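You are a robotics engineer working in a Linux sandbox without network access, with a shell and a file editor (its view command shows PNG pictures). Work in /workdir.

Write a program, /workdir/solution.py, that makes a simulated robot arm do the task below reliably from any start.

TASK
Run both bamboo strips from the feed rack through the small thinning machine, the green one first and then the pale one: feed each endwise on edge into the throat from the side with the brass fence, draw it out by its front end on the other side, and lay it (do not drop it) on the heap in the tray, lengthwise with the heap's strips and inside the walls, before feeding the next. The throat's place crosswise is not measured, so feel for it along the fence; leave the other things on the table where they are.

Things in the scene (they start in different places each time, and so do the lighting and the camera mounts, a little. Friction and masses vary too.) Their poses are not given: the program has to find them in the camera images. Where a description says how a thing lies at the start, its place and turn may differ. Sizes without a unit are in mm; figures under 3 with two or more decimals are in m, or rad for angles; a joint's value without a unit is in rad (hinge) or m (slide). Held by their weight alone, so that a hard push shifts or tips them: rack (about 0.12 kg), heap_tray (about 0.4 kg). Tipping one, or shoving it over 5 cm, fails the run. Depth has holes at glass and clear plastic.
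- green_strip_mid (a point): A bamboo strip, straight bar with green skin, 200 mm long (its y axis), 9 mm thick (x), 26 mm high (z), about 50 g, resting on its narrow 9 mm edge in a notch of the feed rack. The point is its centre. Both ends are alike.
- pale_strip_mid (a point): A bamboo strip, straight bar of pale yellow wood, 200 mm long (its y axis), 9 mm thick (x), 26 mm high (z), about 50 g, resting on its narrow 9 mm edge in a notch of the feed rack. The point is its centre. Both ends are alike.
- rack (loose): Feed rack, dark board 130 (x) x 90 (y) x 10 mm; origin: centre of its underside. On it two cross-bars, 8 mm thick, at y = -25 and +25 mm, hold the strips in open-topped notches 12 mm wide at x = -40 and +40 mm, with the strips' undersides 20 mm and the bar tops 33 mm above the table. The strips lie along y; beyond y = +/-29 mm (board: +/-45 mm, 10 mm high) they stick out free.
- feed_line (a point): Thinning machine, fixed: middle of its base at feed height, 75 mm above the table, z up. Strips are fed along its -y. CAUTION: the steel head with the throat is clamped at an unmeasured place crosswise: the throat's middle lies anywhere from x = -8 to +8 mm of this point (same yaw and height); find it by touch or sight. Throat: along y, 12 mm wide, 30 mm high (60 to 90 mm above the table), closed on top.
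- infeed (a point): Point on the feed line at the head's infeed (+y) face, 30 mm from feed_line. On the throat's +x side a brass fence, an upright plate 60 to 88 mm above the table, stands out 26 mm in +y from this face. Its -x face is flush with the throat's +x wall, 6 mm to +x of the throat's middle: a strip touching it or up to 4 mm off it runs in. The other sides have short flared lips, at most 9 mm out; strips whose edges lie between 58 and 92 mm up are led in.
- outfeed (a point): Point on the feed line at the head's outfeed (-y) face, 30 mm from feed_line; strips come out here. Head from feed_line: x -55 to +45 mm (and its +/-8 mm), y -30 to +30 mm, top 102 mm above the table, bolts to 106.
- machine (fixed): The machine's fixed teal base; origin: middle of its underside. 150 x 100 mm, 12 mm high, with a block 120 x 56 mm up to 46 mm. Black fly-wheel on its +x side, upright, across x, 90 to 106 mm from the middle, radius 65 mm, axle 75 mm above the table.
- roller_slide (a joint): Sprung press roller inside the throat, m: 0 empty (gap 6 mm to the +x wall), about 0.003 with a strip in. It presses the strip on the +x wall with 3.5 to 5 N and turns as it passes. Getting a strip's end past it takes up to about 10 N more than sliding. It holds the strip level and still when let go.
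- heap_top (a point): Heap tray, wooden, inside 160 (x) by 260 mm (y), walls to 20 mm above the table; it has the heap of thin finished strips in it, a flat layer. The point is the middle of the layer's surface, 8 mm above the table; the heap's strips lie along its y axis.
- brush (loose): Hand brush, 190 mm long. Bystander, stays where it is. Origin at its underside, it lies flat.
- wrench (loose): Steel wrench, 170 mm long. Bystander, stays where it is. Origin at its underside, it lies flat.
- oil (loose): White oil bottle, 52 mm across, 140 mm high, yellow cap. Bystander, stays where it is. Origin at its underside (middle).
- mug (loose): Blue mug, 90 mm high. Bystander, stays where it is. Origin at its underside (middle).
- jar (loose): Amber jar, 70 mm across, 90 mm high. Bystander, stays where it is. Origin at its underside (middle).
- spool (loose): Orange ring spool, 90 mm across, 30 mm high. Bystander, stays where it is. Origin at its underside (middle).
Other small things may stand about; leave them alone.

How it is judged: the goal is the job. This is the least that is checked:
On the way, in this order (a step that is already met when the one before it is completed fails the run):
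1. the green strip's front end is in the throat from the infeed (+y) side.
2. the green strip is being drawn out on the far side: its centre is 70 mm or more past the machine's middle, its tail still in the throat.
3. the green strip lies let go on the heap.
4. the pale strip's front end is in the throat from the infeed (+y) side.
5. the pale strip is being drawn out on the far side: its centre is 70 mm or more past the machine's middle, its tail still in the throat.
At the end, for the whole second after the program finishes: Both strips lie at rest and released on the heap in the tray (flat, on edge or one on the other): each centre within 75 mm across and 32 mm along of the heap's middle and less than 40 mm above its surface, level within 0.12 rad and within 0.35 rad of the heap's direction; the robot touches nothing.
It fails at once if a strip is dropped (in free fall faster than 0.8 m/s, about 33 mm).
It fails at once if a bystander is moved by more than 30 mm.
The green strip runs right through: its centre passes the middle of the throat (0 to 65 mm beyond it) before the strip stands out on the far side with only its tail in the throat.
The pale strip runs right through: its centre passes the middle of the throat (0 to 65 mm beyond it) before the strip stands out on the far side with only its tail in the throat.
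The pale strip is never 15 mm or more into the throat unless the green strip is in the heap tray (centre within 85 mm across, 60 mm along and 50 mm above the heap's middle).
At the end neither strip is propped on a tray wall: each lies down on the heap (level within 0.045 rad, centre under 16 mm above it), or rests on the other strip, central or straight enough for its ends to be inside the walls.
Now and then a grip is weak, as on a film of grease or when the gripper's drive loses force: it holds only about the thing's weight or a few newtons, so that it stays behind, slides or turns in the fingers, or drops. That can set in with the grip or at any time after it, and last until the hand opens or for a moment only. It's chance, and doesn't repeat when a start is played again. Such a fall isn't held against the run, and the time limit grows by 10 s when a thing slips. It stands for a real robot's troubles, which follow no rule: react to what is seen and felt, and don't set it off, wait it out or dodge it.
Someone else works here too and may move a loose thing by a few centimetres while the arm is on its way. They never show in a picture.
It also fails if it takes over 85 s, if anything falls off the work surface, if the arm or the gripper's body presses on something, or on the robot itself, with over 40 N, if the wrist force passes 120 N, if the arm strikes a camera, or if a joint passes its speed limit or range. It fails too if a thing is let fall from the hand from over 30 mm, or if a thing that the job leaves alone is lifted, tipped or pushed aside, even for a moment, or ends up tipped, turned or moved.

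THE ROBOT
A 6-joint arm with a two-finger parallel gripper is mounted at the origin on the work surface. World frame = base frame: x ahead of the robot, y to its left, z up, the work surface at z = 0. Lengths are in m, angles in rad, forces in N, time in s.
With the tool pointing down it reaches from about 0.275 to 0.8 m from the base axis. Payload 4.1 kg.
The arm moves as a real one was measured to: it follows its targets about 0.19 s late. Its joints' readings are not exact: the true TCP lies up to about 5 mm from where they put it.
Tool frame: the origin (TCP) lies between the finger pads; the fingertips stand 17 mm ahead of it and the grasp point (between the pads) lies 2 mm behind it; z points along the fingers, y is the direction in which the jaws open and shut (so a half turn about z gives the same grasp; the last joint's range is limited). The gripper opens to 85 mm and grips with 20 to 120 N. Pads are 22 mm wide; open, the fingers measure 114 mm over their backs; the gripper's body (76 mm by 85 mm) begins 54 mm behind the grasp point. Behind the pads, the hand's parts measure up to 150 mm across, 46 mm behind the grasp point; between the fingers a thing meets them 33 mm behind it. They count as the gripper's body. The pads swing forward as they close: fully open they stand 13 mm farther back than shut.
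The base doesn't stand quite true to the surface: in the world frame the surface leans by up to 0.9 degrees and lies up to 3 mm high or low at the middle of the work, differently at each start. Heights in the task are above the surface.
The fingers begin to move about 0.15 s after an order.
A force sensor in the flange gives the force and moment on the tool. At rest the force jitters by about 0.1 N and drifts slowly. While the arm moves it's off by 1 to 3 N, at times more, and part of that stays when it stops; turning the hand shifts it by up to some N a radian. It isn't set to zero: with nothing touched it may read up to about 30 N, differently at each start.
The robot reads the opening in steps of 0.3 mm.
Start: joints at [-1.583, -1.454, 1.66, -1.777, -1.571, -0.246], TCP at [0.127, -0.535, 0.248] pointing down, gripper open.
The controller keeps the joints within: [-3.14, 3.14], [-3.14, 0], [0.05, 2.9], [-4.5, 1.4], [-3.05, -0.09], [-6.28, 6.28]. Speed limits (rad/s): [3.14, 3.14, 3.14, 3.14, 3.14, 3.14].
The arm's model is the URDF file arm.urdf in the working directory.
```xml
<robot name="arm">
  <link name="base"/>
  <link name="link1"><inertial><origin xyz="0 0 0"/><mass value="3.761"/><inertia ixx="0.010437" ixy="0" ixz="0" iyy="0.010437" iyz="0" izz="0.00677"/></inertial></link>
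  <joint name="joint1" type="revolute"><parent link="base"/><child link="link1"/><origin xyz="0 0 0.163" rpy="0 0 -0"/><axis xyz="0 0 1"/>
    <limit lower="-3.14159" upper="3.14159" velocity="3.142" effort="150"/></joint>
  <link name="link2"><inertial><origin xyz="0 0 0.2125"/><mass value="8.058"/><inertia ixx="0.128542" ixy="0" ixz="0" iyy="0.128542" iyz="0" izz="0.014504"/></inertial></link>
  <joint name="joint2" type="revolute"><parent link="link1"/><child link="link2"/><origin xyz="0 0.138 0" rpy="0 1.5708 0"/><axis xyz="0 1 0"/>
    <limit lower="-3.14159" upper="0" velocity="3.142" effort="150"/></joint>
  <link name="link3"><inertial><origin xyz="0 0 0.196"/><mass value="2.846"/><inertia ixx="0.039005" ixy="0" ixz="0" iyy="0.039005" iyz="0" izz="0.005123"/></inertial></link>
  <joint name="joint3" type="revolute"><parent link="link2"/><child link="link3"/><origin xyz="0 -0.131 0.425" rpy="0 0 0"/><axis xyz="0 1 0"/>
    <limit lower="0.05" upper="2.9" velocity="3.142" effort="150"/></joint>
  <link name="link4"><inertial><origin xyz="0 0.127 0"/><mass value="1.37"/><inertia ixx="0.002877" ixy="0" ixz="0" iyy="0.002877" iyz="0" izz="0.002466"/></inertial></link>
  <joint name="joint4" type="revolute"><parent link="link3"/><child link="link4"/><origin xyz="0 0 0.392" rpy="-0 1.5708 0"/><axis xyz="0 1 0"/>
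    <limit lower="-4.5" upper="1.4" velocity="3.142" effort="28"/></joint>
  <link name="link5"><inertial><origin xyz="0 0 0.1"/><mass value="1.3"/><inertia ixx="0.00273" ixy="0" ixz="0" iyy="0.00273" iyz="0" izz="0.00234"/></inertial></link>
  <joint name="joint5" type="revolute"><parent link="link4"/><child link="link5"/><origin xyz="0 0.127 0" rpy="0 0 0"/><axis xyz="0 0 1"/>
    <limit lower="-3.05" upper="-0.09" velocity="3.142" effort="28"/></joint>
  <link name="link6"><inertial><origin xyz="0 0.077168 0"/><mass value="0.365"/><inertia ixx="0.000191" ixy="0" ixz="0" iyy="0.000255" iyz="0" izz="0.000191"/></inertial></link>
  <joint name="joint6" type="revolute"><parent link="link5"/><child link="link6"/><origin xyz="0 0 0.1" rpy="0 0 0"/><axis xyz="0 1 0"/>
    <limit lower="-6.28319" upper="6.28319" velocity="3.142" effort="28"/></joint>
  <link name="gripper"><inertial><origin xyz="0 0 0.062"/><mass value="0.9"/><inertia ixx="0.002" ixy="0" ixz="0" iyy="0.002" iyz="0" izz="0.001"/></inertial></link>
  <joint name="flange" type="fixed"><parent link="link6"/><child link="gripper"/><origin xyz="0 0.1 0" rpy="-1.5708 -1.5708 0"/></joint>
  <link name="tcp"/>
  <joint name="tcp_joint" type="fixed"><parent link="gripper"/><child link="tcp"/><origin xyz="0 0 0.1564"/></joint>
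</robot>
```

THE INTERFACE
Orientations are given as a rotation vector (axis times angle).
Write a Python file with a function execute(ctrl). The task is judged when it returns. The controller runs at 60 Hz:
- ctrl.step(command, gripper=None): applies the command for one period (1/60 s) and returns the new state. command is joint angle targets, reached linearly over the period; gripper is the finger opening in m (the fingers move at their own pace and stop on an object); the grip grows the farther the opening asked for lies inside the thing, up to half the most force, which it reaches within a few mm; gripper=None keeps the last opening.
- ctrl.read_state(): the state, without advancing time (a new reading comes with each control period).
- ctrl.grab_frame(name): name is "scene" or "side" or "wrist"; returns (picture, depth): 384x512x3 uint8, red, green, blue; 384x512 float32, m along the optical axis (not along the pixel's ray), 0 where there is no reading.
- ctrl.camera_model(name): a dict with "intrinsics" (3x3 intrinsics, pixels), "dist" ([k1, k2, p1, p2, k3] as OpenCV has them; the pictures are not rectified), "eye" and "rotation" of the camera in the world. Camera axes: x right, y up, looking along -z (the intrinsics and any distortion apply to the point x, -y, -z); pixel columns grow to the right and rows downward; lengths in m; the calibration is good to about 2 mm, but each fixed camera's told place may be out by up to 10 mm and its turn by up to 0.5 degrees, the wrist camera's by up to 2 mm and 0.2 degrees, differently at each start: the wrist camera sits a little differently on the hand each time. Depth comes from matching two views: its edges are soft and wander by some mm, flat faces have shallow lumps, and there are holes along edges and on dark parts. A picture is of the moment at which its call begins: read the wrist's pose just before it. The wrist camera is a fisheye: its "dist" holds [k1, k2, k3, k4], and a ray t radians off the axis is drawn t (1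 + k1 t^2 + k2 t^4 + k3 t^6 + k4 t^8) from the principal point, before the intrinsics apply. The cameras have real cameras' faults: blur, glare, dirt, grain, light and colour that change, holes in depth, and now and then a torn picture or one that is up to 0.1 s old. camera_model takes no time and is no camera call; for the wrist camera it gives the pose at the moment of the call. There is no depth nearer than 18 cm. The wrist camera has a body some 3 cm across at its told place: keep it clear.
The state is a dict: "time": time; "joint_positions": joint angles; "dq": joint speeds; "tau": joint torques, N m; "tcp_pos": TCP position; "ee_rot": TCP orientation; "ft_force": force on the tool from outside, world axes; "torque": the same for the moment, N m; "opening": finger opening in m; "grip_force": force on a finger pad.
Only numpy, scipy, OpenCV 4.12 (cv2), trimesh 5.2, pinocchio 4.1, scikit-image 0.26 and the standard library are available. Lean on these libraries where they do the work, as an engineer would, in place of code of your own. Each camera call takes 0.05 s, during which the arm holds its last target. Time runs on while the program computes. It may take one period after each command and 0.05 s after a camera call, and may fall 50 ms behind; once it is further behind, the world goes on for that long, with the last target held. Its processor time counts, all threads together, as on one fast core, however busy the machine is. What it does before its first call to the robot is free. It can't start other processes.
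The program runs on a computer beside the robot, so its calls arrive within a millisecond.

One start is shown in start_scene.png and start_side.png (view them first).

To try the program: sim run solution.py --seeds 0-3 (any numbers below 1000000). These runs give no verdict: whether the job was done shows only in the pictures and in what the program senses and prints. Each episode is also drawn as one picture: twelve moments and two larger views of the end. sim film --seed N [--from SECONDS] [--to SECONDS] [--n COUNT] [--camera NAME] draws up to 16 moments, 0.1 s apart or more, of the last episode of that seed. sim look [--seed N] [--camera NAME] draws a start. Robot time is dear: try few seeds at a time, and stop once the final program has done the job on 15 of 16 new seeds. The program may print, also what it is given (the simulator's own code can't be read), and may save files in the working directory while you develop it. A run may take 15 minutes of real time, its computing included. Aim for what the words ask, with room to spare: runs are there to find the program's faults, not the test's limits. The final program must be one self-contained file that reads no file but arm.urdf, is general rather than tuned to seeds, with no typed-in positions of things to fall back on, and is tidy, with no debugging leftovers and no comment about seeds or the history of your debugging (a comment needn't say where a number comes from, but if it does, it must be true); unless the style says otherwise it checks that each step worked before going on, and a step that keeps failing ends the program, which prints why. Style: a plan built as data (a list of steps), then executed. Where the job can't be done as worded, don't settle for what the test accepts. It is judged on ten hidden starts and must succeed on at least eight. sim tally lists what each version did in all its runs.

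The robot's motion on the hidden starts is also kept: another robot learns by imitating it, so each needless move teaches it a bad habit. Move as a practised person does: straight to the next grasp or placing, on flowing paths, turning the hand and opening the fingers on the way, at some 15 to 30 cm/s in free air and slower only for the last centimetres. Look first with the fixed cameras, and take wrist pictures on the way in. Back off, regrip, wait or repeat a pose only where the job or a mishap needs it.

View /workdir/start_scene.png

View /workdir/start_side.png

```bash
cd /workdir; ls -la; sim --help; sim run --help; sim look --help; sim film --help; nproc; python -c "import matplotlib; print(matplotlib.__version__)"
```

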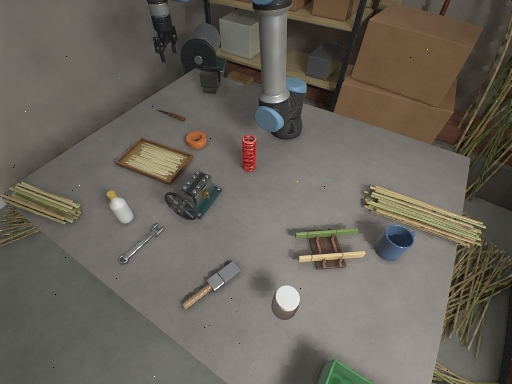

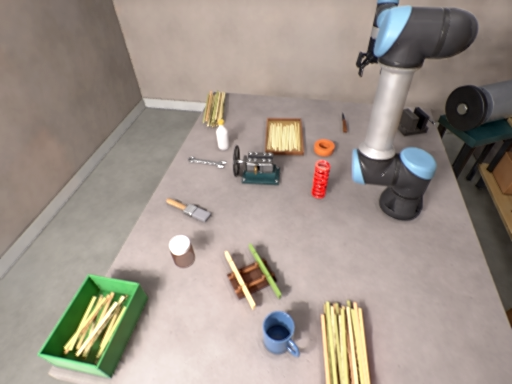

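```text
total 492
drwxr-xr-x  3 agent agent   4096 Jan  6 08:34 .
drwxr-xr-x 23 root  root    4096 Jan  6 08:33 ..
-rw-r--r--  1 agent agent   2853 Jan  1  1970 arm.urdf
drwxr-xr-x  2 agent agent   4096 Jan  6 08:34 pics
-rw-r--r--  1 agent agent 256961 Jan  1  1970 start_scene.png
-rw-r--r--  1 agent agent 226406 Jan  1  1970 start_side.png
usage: sim [-h] {run,look,film,tally} ...

positional arguments:
  {run,look,film,tally}

options:
  -h, --help            show this help message and exit
usage: sim run [-h] [--seeds SEEDS] [--film] program

positional arguments:
  program

options:
  -h, --help     show this help message and exit
  --seeds SEEDS
  --film
usage: sim look [-h] [--seed SEED] [--camera CAMERA]

options:
  -h, --help       show this help message and exit
  --seed SEED
  --camera CAMERA
usage: sim film [-h] [--seed SEED] [--from START] [--to STOP] [--n N]
                [--camera CAMERA]

options:
  -h, --help       show this help message and exit
  --seed SEED
  --from START
  --to STOP
  --n N
  --camera CAMERA
4
Traceback (most recent call last):
  File "<string>", line 1, in <module>
    import matplotlib; print(matplotlib.__version__)
    ^^^^^^^^^^^^^^^^^
ModuleNotFoundError: No module named 'matplotlib'
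```

```bash
cd /workdir; mkdir -p dev data; cat > dev/cap.py <<'E'
import numpy as np, pickle, time, os, glob
def execute(ctrl):
    d={}
    s=ctrl.read_state(); print(s)
    for n in ['scene','side','wrist']:
        m=ctrl.camera_model(n); d[n]=dict(model=m,frames=[ctrl.grab_frame(n) for _ in range(3)])
        print(n,m)
    d['state']=s
    k=len(glob.glob('/workdir/data/cap*.pkl'))
    pickle.dump(d,open('/workdir/data/cap%02d_%d.pkl'%(k,int(abs(d['scene']['model']['eye'][0])*1e6)),'wb'))
E
time sim run dev/cap.py --seeds 0-1; ls data pics; sim tally
```

```text
seed 0: ran (1.75 s)
  peaks (forces smoothed over 0.04 s; joint_speed as a share of its limit): {'wrist_N': 0.03, 'joint_speed': 0.0}
  printed:
    {'time': 0.0, 'joint_positions': array([-1.5831  , -1.4535  ,  1.660008, -1.777296, -1.5708  , -0.246108]), 'dq': array([ 2.98816223e-04, -3.55889517e-04, -5.66358606e-04,  1.78051692e-04,
           -2.42292699e-04, -1.38677051e-06]), 'tau': array([-9.46942770e-02, -2.76707631e+01, -2.26870208e+01, -2.54304319e+00,
           -1.02755883e-03,  1.06594350e-02]), 'tcp_pos': array([ 0.12742623, -0.53501397,  0.24830186]), 'ee_rot': array([-2.46537631e+00,  1.94717659e+00,  1.25515434e-05]), 'ft_force': array([  6.6321306 ,  12.58488596, -21.06934477]), 'torque': array([ 0.43295062, -0.02286479,  0.12399739]), 'grip_force': 0.0, 'opening': 0.085525}
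    scene {'intrinsics': array([[259.456,   0.   , 240.532],
           [  0.   , 258.392, 197.212],
           [  0.   ,   0.   ,   1.   ]]), 'dist': array([ 0.023, -0.038,  0.   ,  0.   ,  0.   ]), 'eye': array([0.91974066, 0.36771352, 0.79087913]), 'rotation': array([0.35633747, 0.65630653, 2.1267175 ])}
    side {'intrinsics': array([[312.232,   0.   , 260.212],
           [  0.   , 311.792, 192.116],
           [  0.   ,   0.   ,   1.   ]]), 'dist': array([-0.05142,  0.05872, -0.00047,  0.00085, -0.01933]), 'eye': array([0.36995437, 0.86395045, 0.87611038]), 'rotation': array([ 0.09558492, -1.13025803, -2.7164944 ])}
    wrist {'intrinsics': array([[122.  ,   0.  , 256.3 ],
           [  0.  , 121.76, 189.62],
           [  0.  ,   0.  ,   1.  ]]), 'dist': array([ 0.1013, -0.0175,  0.    ,  0.    ]), 'eye': array([ 0.12672827, -0.60817581,  0.37330981]), 'rotation': array([-0.04833101,  0.40765214, -2.87977152])}
seed 1: ran (1.75 s)
  peaks (forces smoothed over 0.04 s; joint_speed as a share of its limit): {'wrist_N': 0.03, 'joint_speed': 0.0}
  printed:
    {'time': 0.0, 'joint_positions': array([-1.5831  , -1.4535  ,  1.659996, -1.777308, -1.5708  , -0.246096]), 'dq': array([-7.02168575e-05,  3.20651552e-04, -6.40724390e-04, -4.43984003e-05,
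            1.02613131e-03,  6.93039490e-04]), 'tau': array([ 4.00952619e-01, -2.80663415e+01, -2.26168562e+01, -2.52352321e+00,
            4.79363537e-02,  2.47564019e-02]), 'tcp_pos': array([ 0.12742614, -0.53502109,  0.24830886]), 'ee_rot': array([ 2.46535655e+00, -1.94718499e+00,  1.04489220e-05]), 'ft_force': array([  1.82932228, -12.11309204,  -5.43613322]), 'torque': array([ 0.03939903, -0.00646464,  0.04747726]), 'grip_force': 0.0, 'opening': 0.085525}
    scene {'intrinsics': array([[259.456,   0.   , 240.532],
           [  0.   , 258.392, 197.212],
           [  0.   ,   0.   ,   1.   ]]), 'dist': array([ 0.023, -0.038,  0.   ,  0.   ,  0.   ]), 'eye': array([0.93324842, 0.35466869, 0.7381871 ]), 'rotation': array([0.37666455, 0.66359161, 2.06917132])}
    side {'intrinsics': array([[312.232,   0.   , 260.212],
           [  0.   , 311.792, 192.116],
           [  0.   ,   0.   ,   1.   ]]), 'dist': array([-0.05142,  0.05872, -0.00047,  0.00085, -0.01933]), 'eye': array([0.38036699, 0.88587591, 0.88267648]), 'rotation': array([ 0.10028879, -1.1463615 , -2.75266446])}
    wrist {'intrinsics': array([[122.  ,   0.  , 256.3 ],
           [  0.  , 121.76, 189.62],
           [  0.  ,   0.  ,   1.  ]]), 'dist': array([ 0.1013, -0.0175,  0.    ,  0.    ]), 'eye': array([ 0.1267294 , -0.6081758 ,  0.37331365]), 'rotation': array([-0.04833079,  0.40765233, -2.87977146])}
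2 run
data:
cap00_933248.pkl
cap01_919740.pkl

pics:
version 1, dev/cap.py: 2 runs, on seeds 0-1; peak wrist force 0 N, highest fall 0 mm, largest shift of a thing to be left alone 0 mm
The program as it stands hasn't run.

real	0m8.101s
user	0m0.028s
sys	0m0.008s
```

```bash
cd /workdir; for s in 0 1 2 3 4 5 6 7; do for c in scene side; do sim look --seed $s --camera $c; done; done; sim look --seed 0 --camera wrist; ls -la pics
```

```text
picture: /workdir/pics/look_1.png
picture: /workdir/pics/look_2.png
picture: /workdir/pics/look_3.png
picture: /workdir/pics/look_4.png
picture: /workdir/pics/look_5.png
picture: /workdir/pics/look_6.png
picture: /workdir/pics/look_7.png
picture: /workdir/pics/look_8.png
picture: /workdir/pics/look_9.png
picture: /workdir/pics/look_10.png
picture: /workdir/pics/look_11.png
picture: /workdir/pics/look_12.png
picture: /workdir/pics/look_13.png
picture: /workdir/pics/look_14.png
picture: /workdir/pics/look_15.png
picture: /workdir/pics/look_16.png
picture: /workdir/pics/look_17.png
total 4704
drwxr-xr-x 2 agent agent   4096 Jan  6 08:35 .
drwxr-xr-x 5 agent agent   4096 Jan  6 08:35 ..
-rw-r--r-- 1 agent agent 421589 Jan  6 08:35 look_1.png
-rw-r--r-- 1 agent agent 381619 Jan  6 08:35 look_10.png
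-rw-r--r-- 1 agent agent 420418 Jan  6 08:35 look_11.png
-rw-r--r-- 1 agent agent 284676 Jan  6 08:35 look_12.png
-rw-r--r-- 1 agent agent 363090 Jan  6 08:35 look_13.png
-rw-r--r-- 1 agent agent 218247 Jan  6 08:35 look_14.png
-rw-r--r-- 1 agent agent 216743 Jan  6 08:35 look_15.png
-rw-r--r-- 1 agent agent 254444 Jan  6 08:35 look_16.png
-rw-r--r-- 1 agent agent 306359 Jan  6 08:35 look_17.png
-rw-r--r-- 1 agent agent 220136 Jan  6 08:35 look_2.png
-rw-r--r-- 1 agent agent 247051 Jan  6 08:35 look_3.png
-rw-r--r-- 1 agent agent 213817 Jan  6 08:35 look_4.png
-rw-r--r-- 1 agent agent 241885 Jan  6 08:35 look_5.png
-rw-r--r-- 1 agent agent 216189 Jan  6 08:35 look_6.png
-rw-r--r-- 1 agent agent 251127 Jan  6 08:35 look_7.png
-rw-r--r-- 1 agent agent 266272 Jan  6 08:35 look_8.png
-rw-r--r-- 1 agent agent 247010 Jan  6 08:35 look_9.png
```

```bash
cd /workdir; python -c "
import cv2,numpy as np
im=[cv2.imread('pics/look_%d.png'%i) for i in range(1,18)]
print([i.shape for i in im])
cv2.imwrite('dev/m1.png',np.vstack([np.hstack(im[i:i+4]) for i in range(0,16,4)]))
"
```

View /workdir/dev/m1.png

View /workdir/pics/look_17.png

```text
[(384, 512, 3), (384, 512, 3), (384, 512, 3), (384, 512, 3), (384, 512, 3), (384, 512, 3), (384, 512, 3), (384, 512, 3), (384, 512, 3), (384, 512, 3), (384, 512, 3), (384, 512, 3), (384, 512, 3), (384, 512, 3), (384, 512, 3), (384, 512, 3), (384, 512, 3)]
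```

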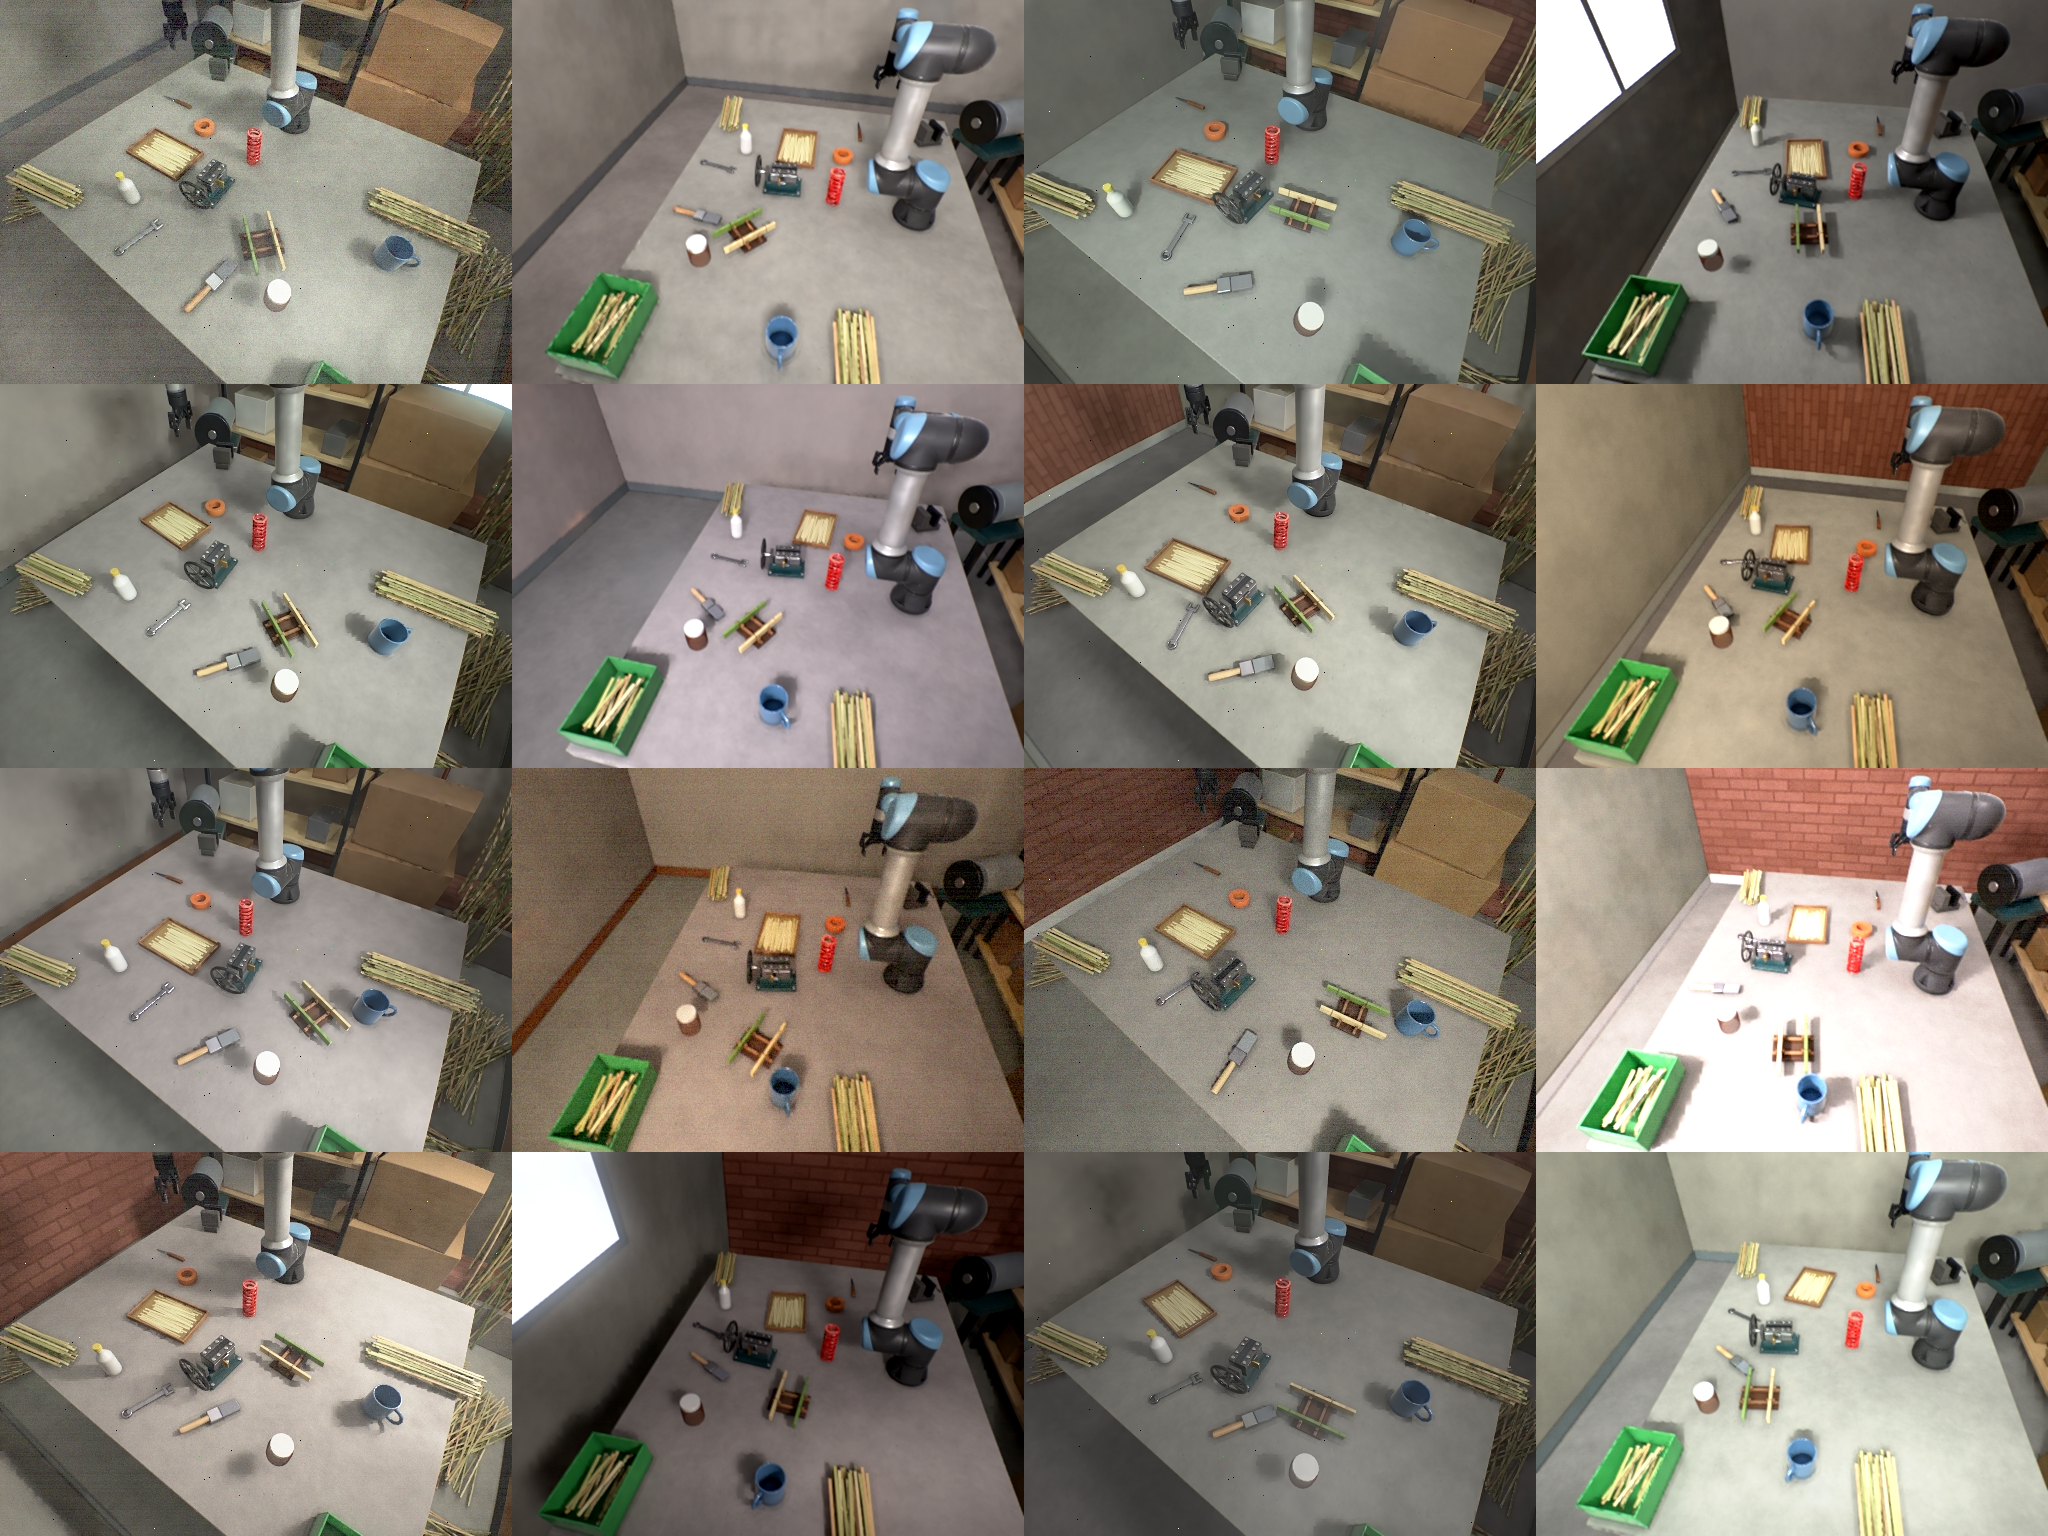

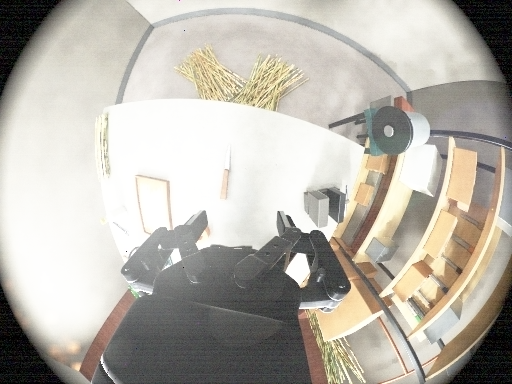

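```bash
cd /workdir; cat > dev/util.py <<'E'
import numpy as np, cv2, pickle, glob
from scipy.spatial.transform import Rotation as R
def rays(m,fish):
    u,v=np.meshgrid(np.arange(512.),np.arange(384.))
    K=m['intrinsics']
    if fish:
        x=(u-K[0,2])/K[0,0]; y=(v-K[1,2])/K[1,1]; r=np.hypot(x,y)+1e-9
        t=np.linspace(0,1.9,500); k=m['dist']; td=t*(1+k[0]*t**2+k[1]*t**4+k[2]*t**6+k[3]*t**8)
        th=np.interp(r,td,t); s=np.tan(np.minimum(th,1.45))/r
        return np.dstack([x*s,-y*s,-np.ones_like(x)])
    p=cv2.undistortPoints(np.dstack([u,v]).reshape(-1,1,2),K,m['dist']).reshape(384,512,2)
    return np.dstack([p[...,0],-p[...,1],-np.ones((384,512))])
def cloud(m,d,fish=False):
    return (rays(m,fish)*d[...,None])@R.from_rotvec(m['rotation']).as_matrix().T+m['eye']
def top(P,C,x0=0.15,x1=0.85,y0=-0.5,y1=0.55,res=0.001,rad=1,zmax=0.12):
    H=int((x1-x0)/res);W=int((y1-y0)/res)
    a=np.zeros((H,W,3),np.uint8);b=a.copy()
    o=np.argsort(P[:,2]);P=P[o];C=C[o]
    col=cv2.applyColorMap(np.clip((P[:,2]+0.01)/zmax*255,0,255).astype(np.uint8)[:,None],cv2.COLORMAP_TURBO)[:,0]
    i=((P[:,0]-x0)/res).astype(int);j=((P[:,1]-y0)/res).astype(int)
    ok=(i>=rad)&(i<H-rad)&(j>=rad)&(j<W-rad)&(P[:,2]<0.2)
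    i,j,C,col=i[ok],j[ok],C[ok],col[ok]
    offs=[(di,dj) for di in range(-rad,rad+1) for dj in range(-rad,rad+1)]
    ii=(i[:,None]+np.array([o[0] for o in offs])).ravel();jj=(j[:,None]+np.array([o[1] for o in offs])).ravel()
    a[ii,jj]=np.repeat(C[:,::-1],len(offs),0);b[ii,jj]=np.repeat(col,len(offs),0)
    return a,b
E
cat > dev/v1.py <<'E'
from util import *
d=pickle.load(open(glob.glob('/workdir/data/cap01*')[0],'rb'))
rows=[]
for n in ['scene','side']:
    m=d[n]['model'];im,de=d[n]['frames'][0]
    P=cloud(m,de)[de>0];C=im[de>0]
    rows.append(np.hstack(top(P,C)))
    ds=np.array([f[1] for f in d[n]['frames']]); ok=(ds>0).all(0)&(ds[0]<1.3); print(n,np.median(ds.std(0)[ok]))
cv2.imwrite('/workdir/dev/m1.png',np.vstack(rows))
m=d['wrist']['model'];s=d['state']
Rt=R.from_rotvec(s['ee_rot']).as_matrix();print(Rt.round(3));print(Rt.T@(m['eye']-s['tcp_pos']));print((Rt.T@R.from_rotvec(m['rotation']).as_matrix()).round(3))
im,de=d['wrist']['frames'][0]
cv2.imwrite('/workdir/dev/m2.png',np.hstack([im[...,::-1],cv2.applyColorMap(np.clip(de*400,0,255).astype(np.uint8),cv2.COLORMAP_TURBO)]))
E
cd dev; python v1.py
```

View /workdir/dev/m1.png

View /workdir/dev/m2.png

```text
scene 0.0018606078
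side 0.0012961777
[[ 0.232 -0.973 -0.   ]
 [-0.973 -0.232  0.   ]
 [-0.     0.    -1.   ]]
[ 0.07100843  0.0176293  -0.12500857]
[[ 0.001  0.961  0.278]
 [ 1.    -0.001 -0.   ]
 [-0.     0.278 -0.961]]
```

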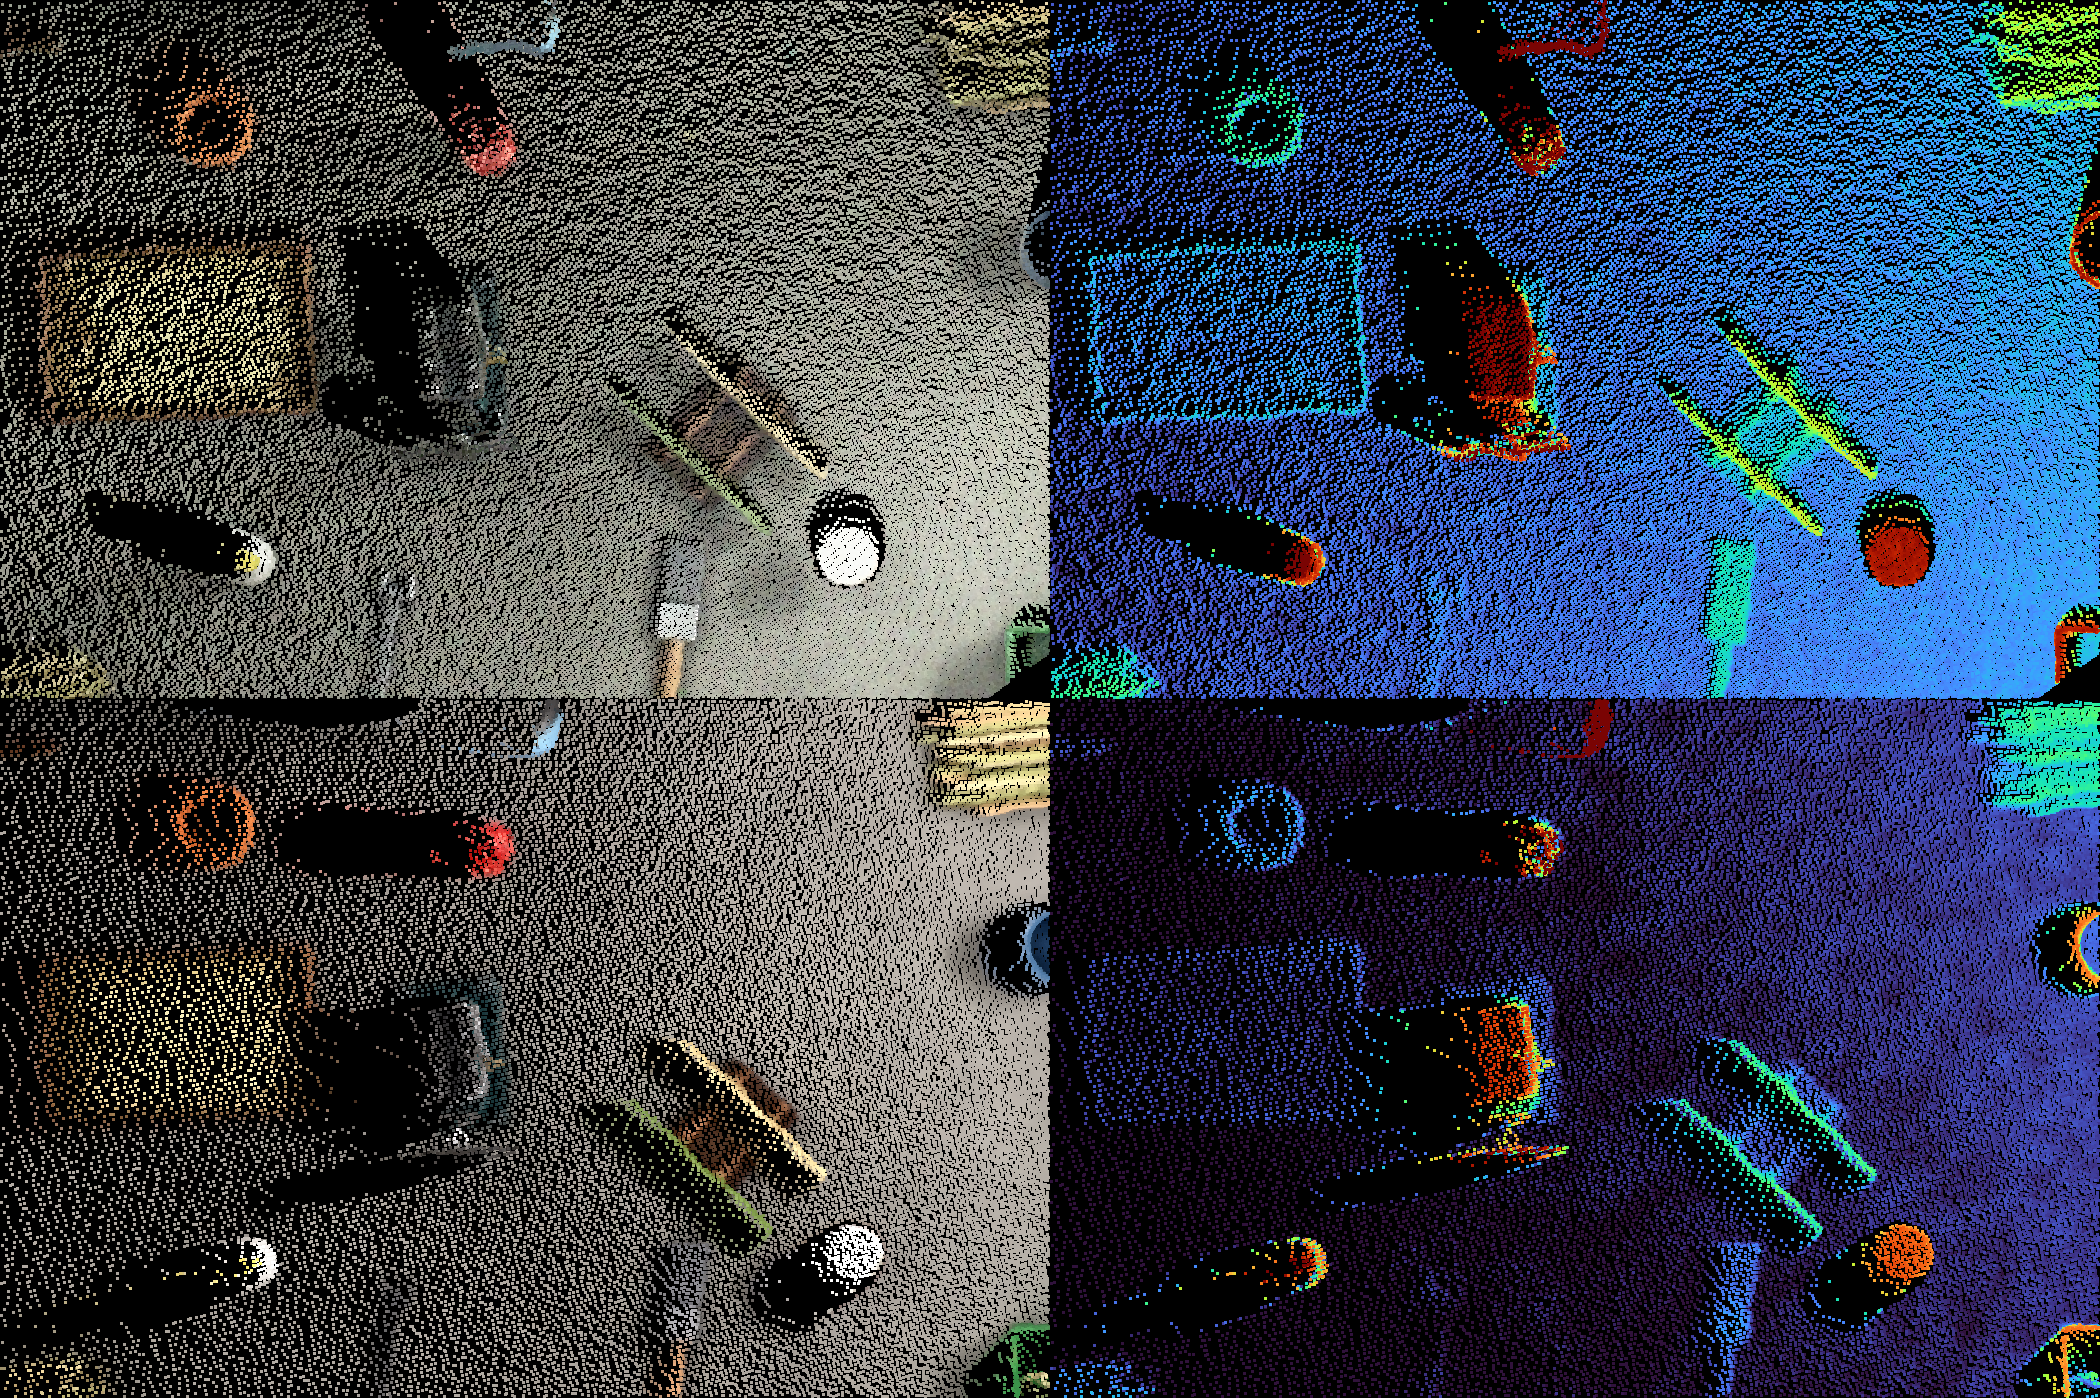

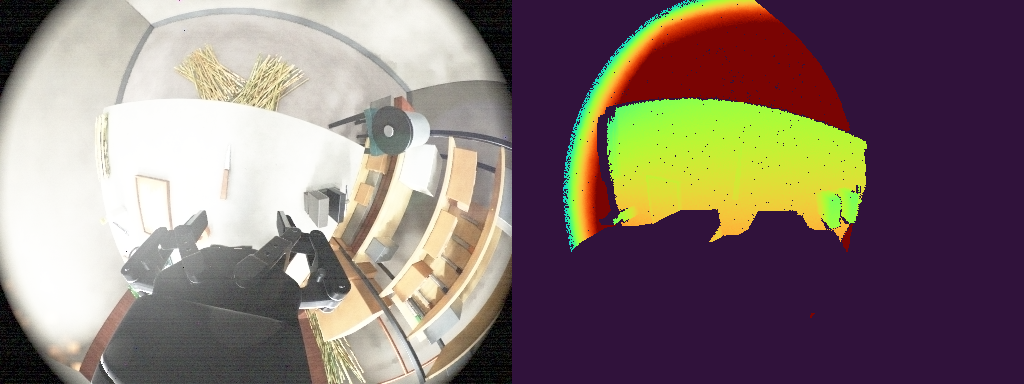

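```bash
cd /workdir; rm data/*; cat > dev/cap.py <<'E'
import numpy as np, pickle, os
def execute(ctrl):
    d={}
    for n in ['scene','side']:
        m=ctrl.camera_model(n); d[n]=dict(model=m,frames=[ctrl.grab_frame(n) for _ in range(2)])
    k='%06d'%int(abs(d['scene']['model']['eye'][0])*1e6%1e6)
    print(k)
    pickle.dump(d,open('/workdir/data/cap_%s.pkl'%k,'wb'))
E
sim run dev/cap.py --seeds 0-11 | grep -v peaks | tr -d '\n'; ls data
```

```text
seed 0: ran (1.5 s)  printed:    919740seed 1: ran (1.5 s)  printed:    933248seed 2: ran (1.5 s)  printed:    935521seed 3: ran (1.5 s)  printed:    926593seed 4: ran (1.5 s)  printed:    942030seed 5: ran (1.5 s)  printed:    927982seed 6: ran (1.5 s)  printed:    930449seed 7: ran (1.5 s)  printed:    907441seed 8: ran (1.5 s)  printed:    959002seed 9: ran (1.5 s)  printed:    932216seed 10: ran (1.5 s)  printed:    930469seed 11: ran (1.5 s)  printed:    90906412 runcap_907441.pkl
cap_909064.pkl
cap_919740.pkl
cap_926593.pkl
cap_927982.pkl
cap_930449.pkl
cap_930469.pkl
cap_932216.pkl
cap_933248.pkl
cap_935521.pkl
cap_942030.pkl
cap_959002.pkl
```

```bash
cd /workdir/dev; cat > v2.py <<'E'
from util import *
def plane(P):
    k=(abs(P[:,2])<0.03)&(P[:,0]>0.2)&(P[:,0]<0.8)&(abs(P[:,1])<0.5);Q=P[k];A=np.c_[Q[:,:2],np.ones(len(Q))]
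    w=np.ones(len(Q),bool)
    for t in (0.01,0.005,0.003,0.003):
        c=np.linalg.lstsq(A[w],Q[w,2],rcond=None)[0];w=abs(A@c-Q[:,2])<t
    return c
out=[]
for f in sorted(glob.glob('/workdir/data/cap_*')):
    d=pickle.load(open(f,'rb'));Ps=[];Cs=[]
    for n in ['scene','side']:
        m=d[n]['model'];im,de=d[n]['frames'][0]
        P=cloud(m,de)[de>0];c=plane(P);P[:,2]-=P[:,:2]@c[:2]+c[2];Ps.append(P);Cs.append(im[de>0]);print(c.round(4),end='')
    print()
    out.append(top(np.vstack(Ps),np.vstack(Cs),res=0.002,y0=-0.55,y1=0.6,zmax=0.16)[1])
cv2.imwrite('m1.png',np.vstack([np.hstack(out[i:i+3]) for i in range(0,12,3)]))
E
python v2.py
```

View /workdir/dev/m1.png

```text
[0.0019 0.0137 0.0013][ 0.0071  0.0109 -0.0027]
[ 0.0008 -0.0074 -0.0032][ 0.0058 -0.0037  0.0046]
[-0.0071  0.0135  0.013 ][-0.0077  0.0109 -0.004 ]
[ 0.0168  0.0005 -0.0146][ 0.0169 -0.005  -0.0078]
[-0.0044  0.0085  0.0054][ 0.0005  0.0166 -0.0057]
[-0.0081  0.0026  0.0085][-0.0047  0.0007  0.0095]
[-0.0061  0.0087  0.0042][-0.0139  0.0097  0.0021]
[-0.0075  0.0005 -0.0003][-0.0135 -0.0003 -0.006 ]
[-0.0117  0.0032 -0.0017][-0.0172 -0.0033  0.007 ]
[ 0.0018  0.0179 -0.0123][ 0.01    0.0127 -0.0132]
[-0.0143 -0.0025  0.0148][-0.0137  0.0007 -0.0002]
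[-0.0015 -0.0079  0.0032][-0.0078 -0.0056  0.0079]
```

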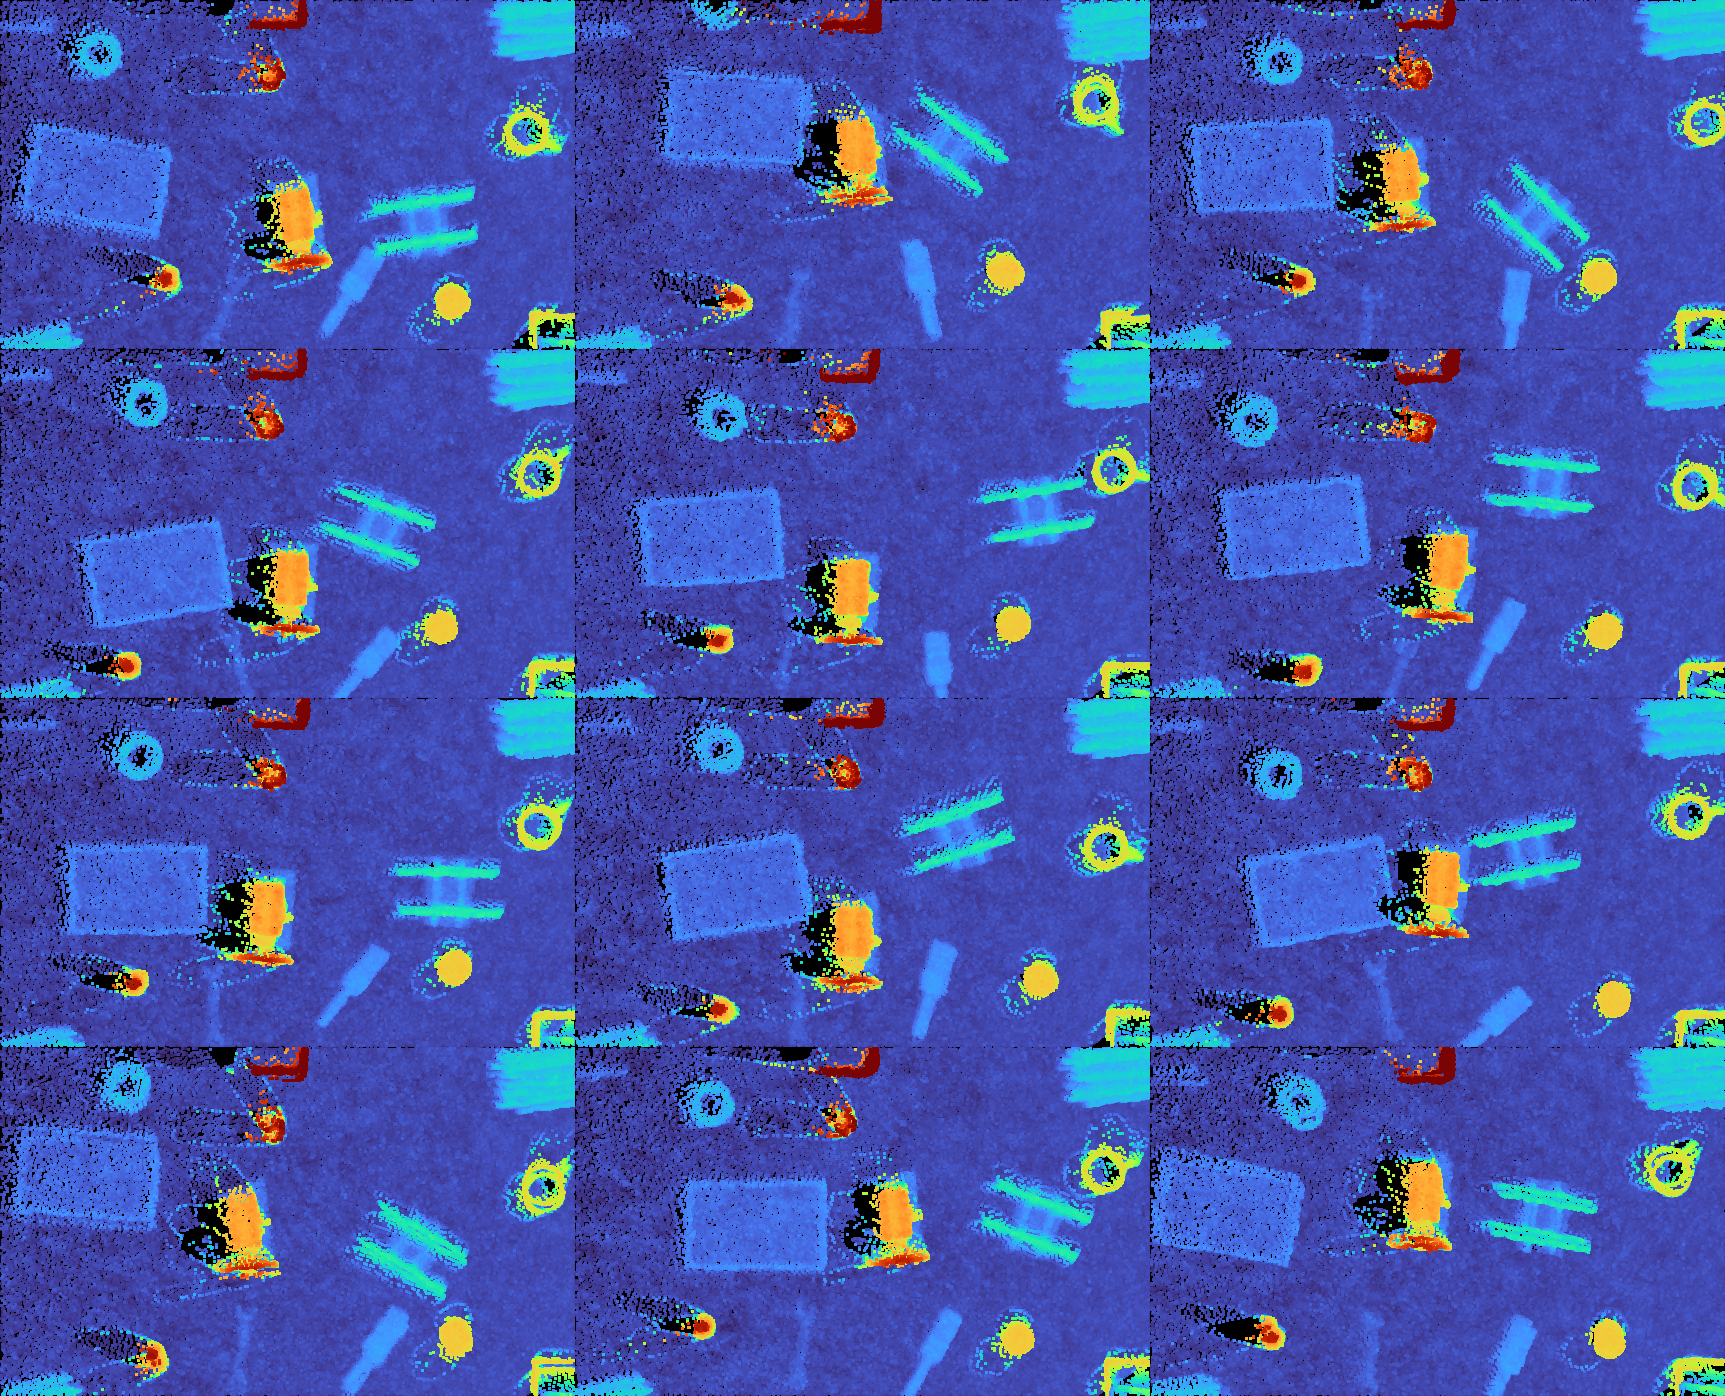

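```bash
cd /workdir/dev; cat > base.py <<'E'
import numpy as np, cv2, pinocchio as pin
from scipy.spatial.transform import Rotation
DT=1/60
TOOL_DOWN=np.array([[0.,-1,0],[-1,0,0],[0,0,-1]])
def rz(a):
    c,s=np.cos(a),np.sin(a); return np.array([[c,-s,0],[s,c,0],[0,0,1]])
def hand_rotation(p): return pin.exp3(np.array([p[3],p[4],0.]))@rz(p[5])@TOOL_DOWN
def ramp_travel(t,r):
    if t<=0: return 0.
    return t/2-r/(2*np.pi)*np.sin(np.pi*t/r) if t<r else t-r/2
class Arm:
    def __init__(s,ctrl):
        s.model=pin.buildModelFromUrdf('/workdir/arm.urdf');s.data=s.model.createData();s.tcp=s.model.getFrameId('tcp')
        s.ctrl=ctrl;s.state=ctrl.read_state();s.q=s.state['joint_positions'].copy()
        R=pin.exp3(s.state['ee_rot'])@TOOL_DOWN.T
        s.goal=np.r_[s.state['tcp_pos'],0,0,np.arctan2(R[1,0],R[0,0])];s.strokes=[];s.jaw=None
    def target(s,t):
        p=s.goal.copy()
        for t0,D,r,d in s.strokes: p-=d*(1-(ramp_travel(t-t0,r)-ramp_travel(t-t0-D,r))/D)
        return p
    def move(s,goal,speed=.25,ramp=.35,delay=0):
        d=goal-s.goal;D=max(np.linalg.norm(d[:3])/speed,abs(d[5])/1.2,1e-3)
        s.strokes.append((s.state['time']+delay,D,ramp,d));s.goal=goal.copy();return s.state['time']+delay+D+ramp
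    def step(s):
        p=s.target(s.state['time']+DT);M=pin.SE3(hand_rotation(p),p[:3])
        for _ in range(3):
            J=pin.computeFrameJacobian(s.model,s.data,s.q,s.tcp,pin.LOCAL);pin.framesForwardKinematics(s.model,s.data,s.q)
            s.q=s.q+np.linalg.solve(J,pin.log6(s.data.oMf[s.tcp].actInv(M)).vector)
        s.state=s.ctrl.step(s.q,s.jaw)
E
cat > logger.py <<'E'
import numpy as np,pickle,time
class Log:
    def __init__(s,c): s.c=c;s.steps=[];s.frames=[];s.notes=[]
    def read_state(s): return s.c.read_state()
    def camera_model(s,n): return s.c.camera_model(n)
    def step(s,q,gripper=None):
        st=s.c.step(q,gripper);s.steps.append((np.array(q),gripper,st));return st
    def grab_frame(s,n):
        st=s.c.read_state();m=s.c.camera_model(n);f=s.c.grab_frame(n);s.frames.append((n,st,m,f));return f
    def save(s,tag):
        k='%06d'%int(abs(s.c.camera_model('scene')['eye'][0])*1e6%1e6)
        pickle.dump(dict(steps=s.steps,frames=s.frames,notes=s.notes),open('/workdir/data/%s_%s.pkl'%(tag,k),'wb'));print('log',tag,k)
E
cat > survey.py <<'E'
import sys;sys.path.insert(0,'/workdir/dev')
from base import *
from logger import Log
def execute(c):
    c=Log(c);a=Arm(c)
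    for n in ('scene','side'):c.grab_frame(n)
    a.state=c.read_state()
    def go(p,**k):
        e=a.move(np.array(p),**k);n=0
        while a.state['time']<e+.4:
            a.step();n+=1
            if n%20==0:c.grab_frame('wrist');a.state=c.read_state()
        c.grab_frame('wrist');c.grab_frame('wrist');a.state=c.read_state()
    a.jaw=0.035
    go([.5,-.25,.2,0,0,0]);go([.5,.06,.18,0,0,0]);go([.5,.3,.15,0,0,0])
    go([.51,.3,.15,0,0,0],speed=.01,ramp=.1)
    a.jaw=0
    go([.51,.2,.15,0,0,0.5],speed=.08)
    c.save('sv')
E
cd ..; sim run dev/survey.py --seeds 0-1 --film; ls pics
```

```text
seed 0: ran (11.97 s, 0.12 s of it while the program computed)
  peaks (forces smoothed over 0.04 s; joint_speed as a share of its limit): {'wrist_N': 1.36, 'joint_speed': 0.2}
  printed:
    log sv 919740
seed 1: ran (11.9 s, 0.05 s of it while the program computed)
  peaks (forces smoothed over 0.04 s; joint_speed as a share of its limit): {'wrist_N': 1.36, 'joint_speed': 0.2}
  printed:
    log sv 933248
seed 0 drawn, picture: /workdir/pics/film_16_0.png
seed 1 drawn, picture: /workdir/pics/film_16_1.png
2 run
film_16_0.png
film_16_1.png
look_1.png
look_10.png
look_11.png
look_12.png
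look_13.png
look_14.png
look_15.png
look_16.png
look_17.png
look_2.png
look_3.png
look_4.png
look_5.png
look_6.png
look_7.png
look_8.png
look_9.png
```

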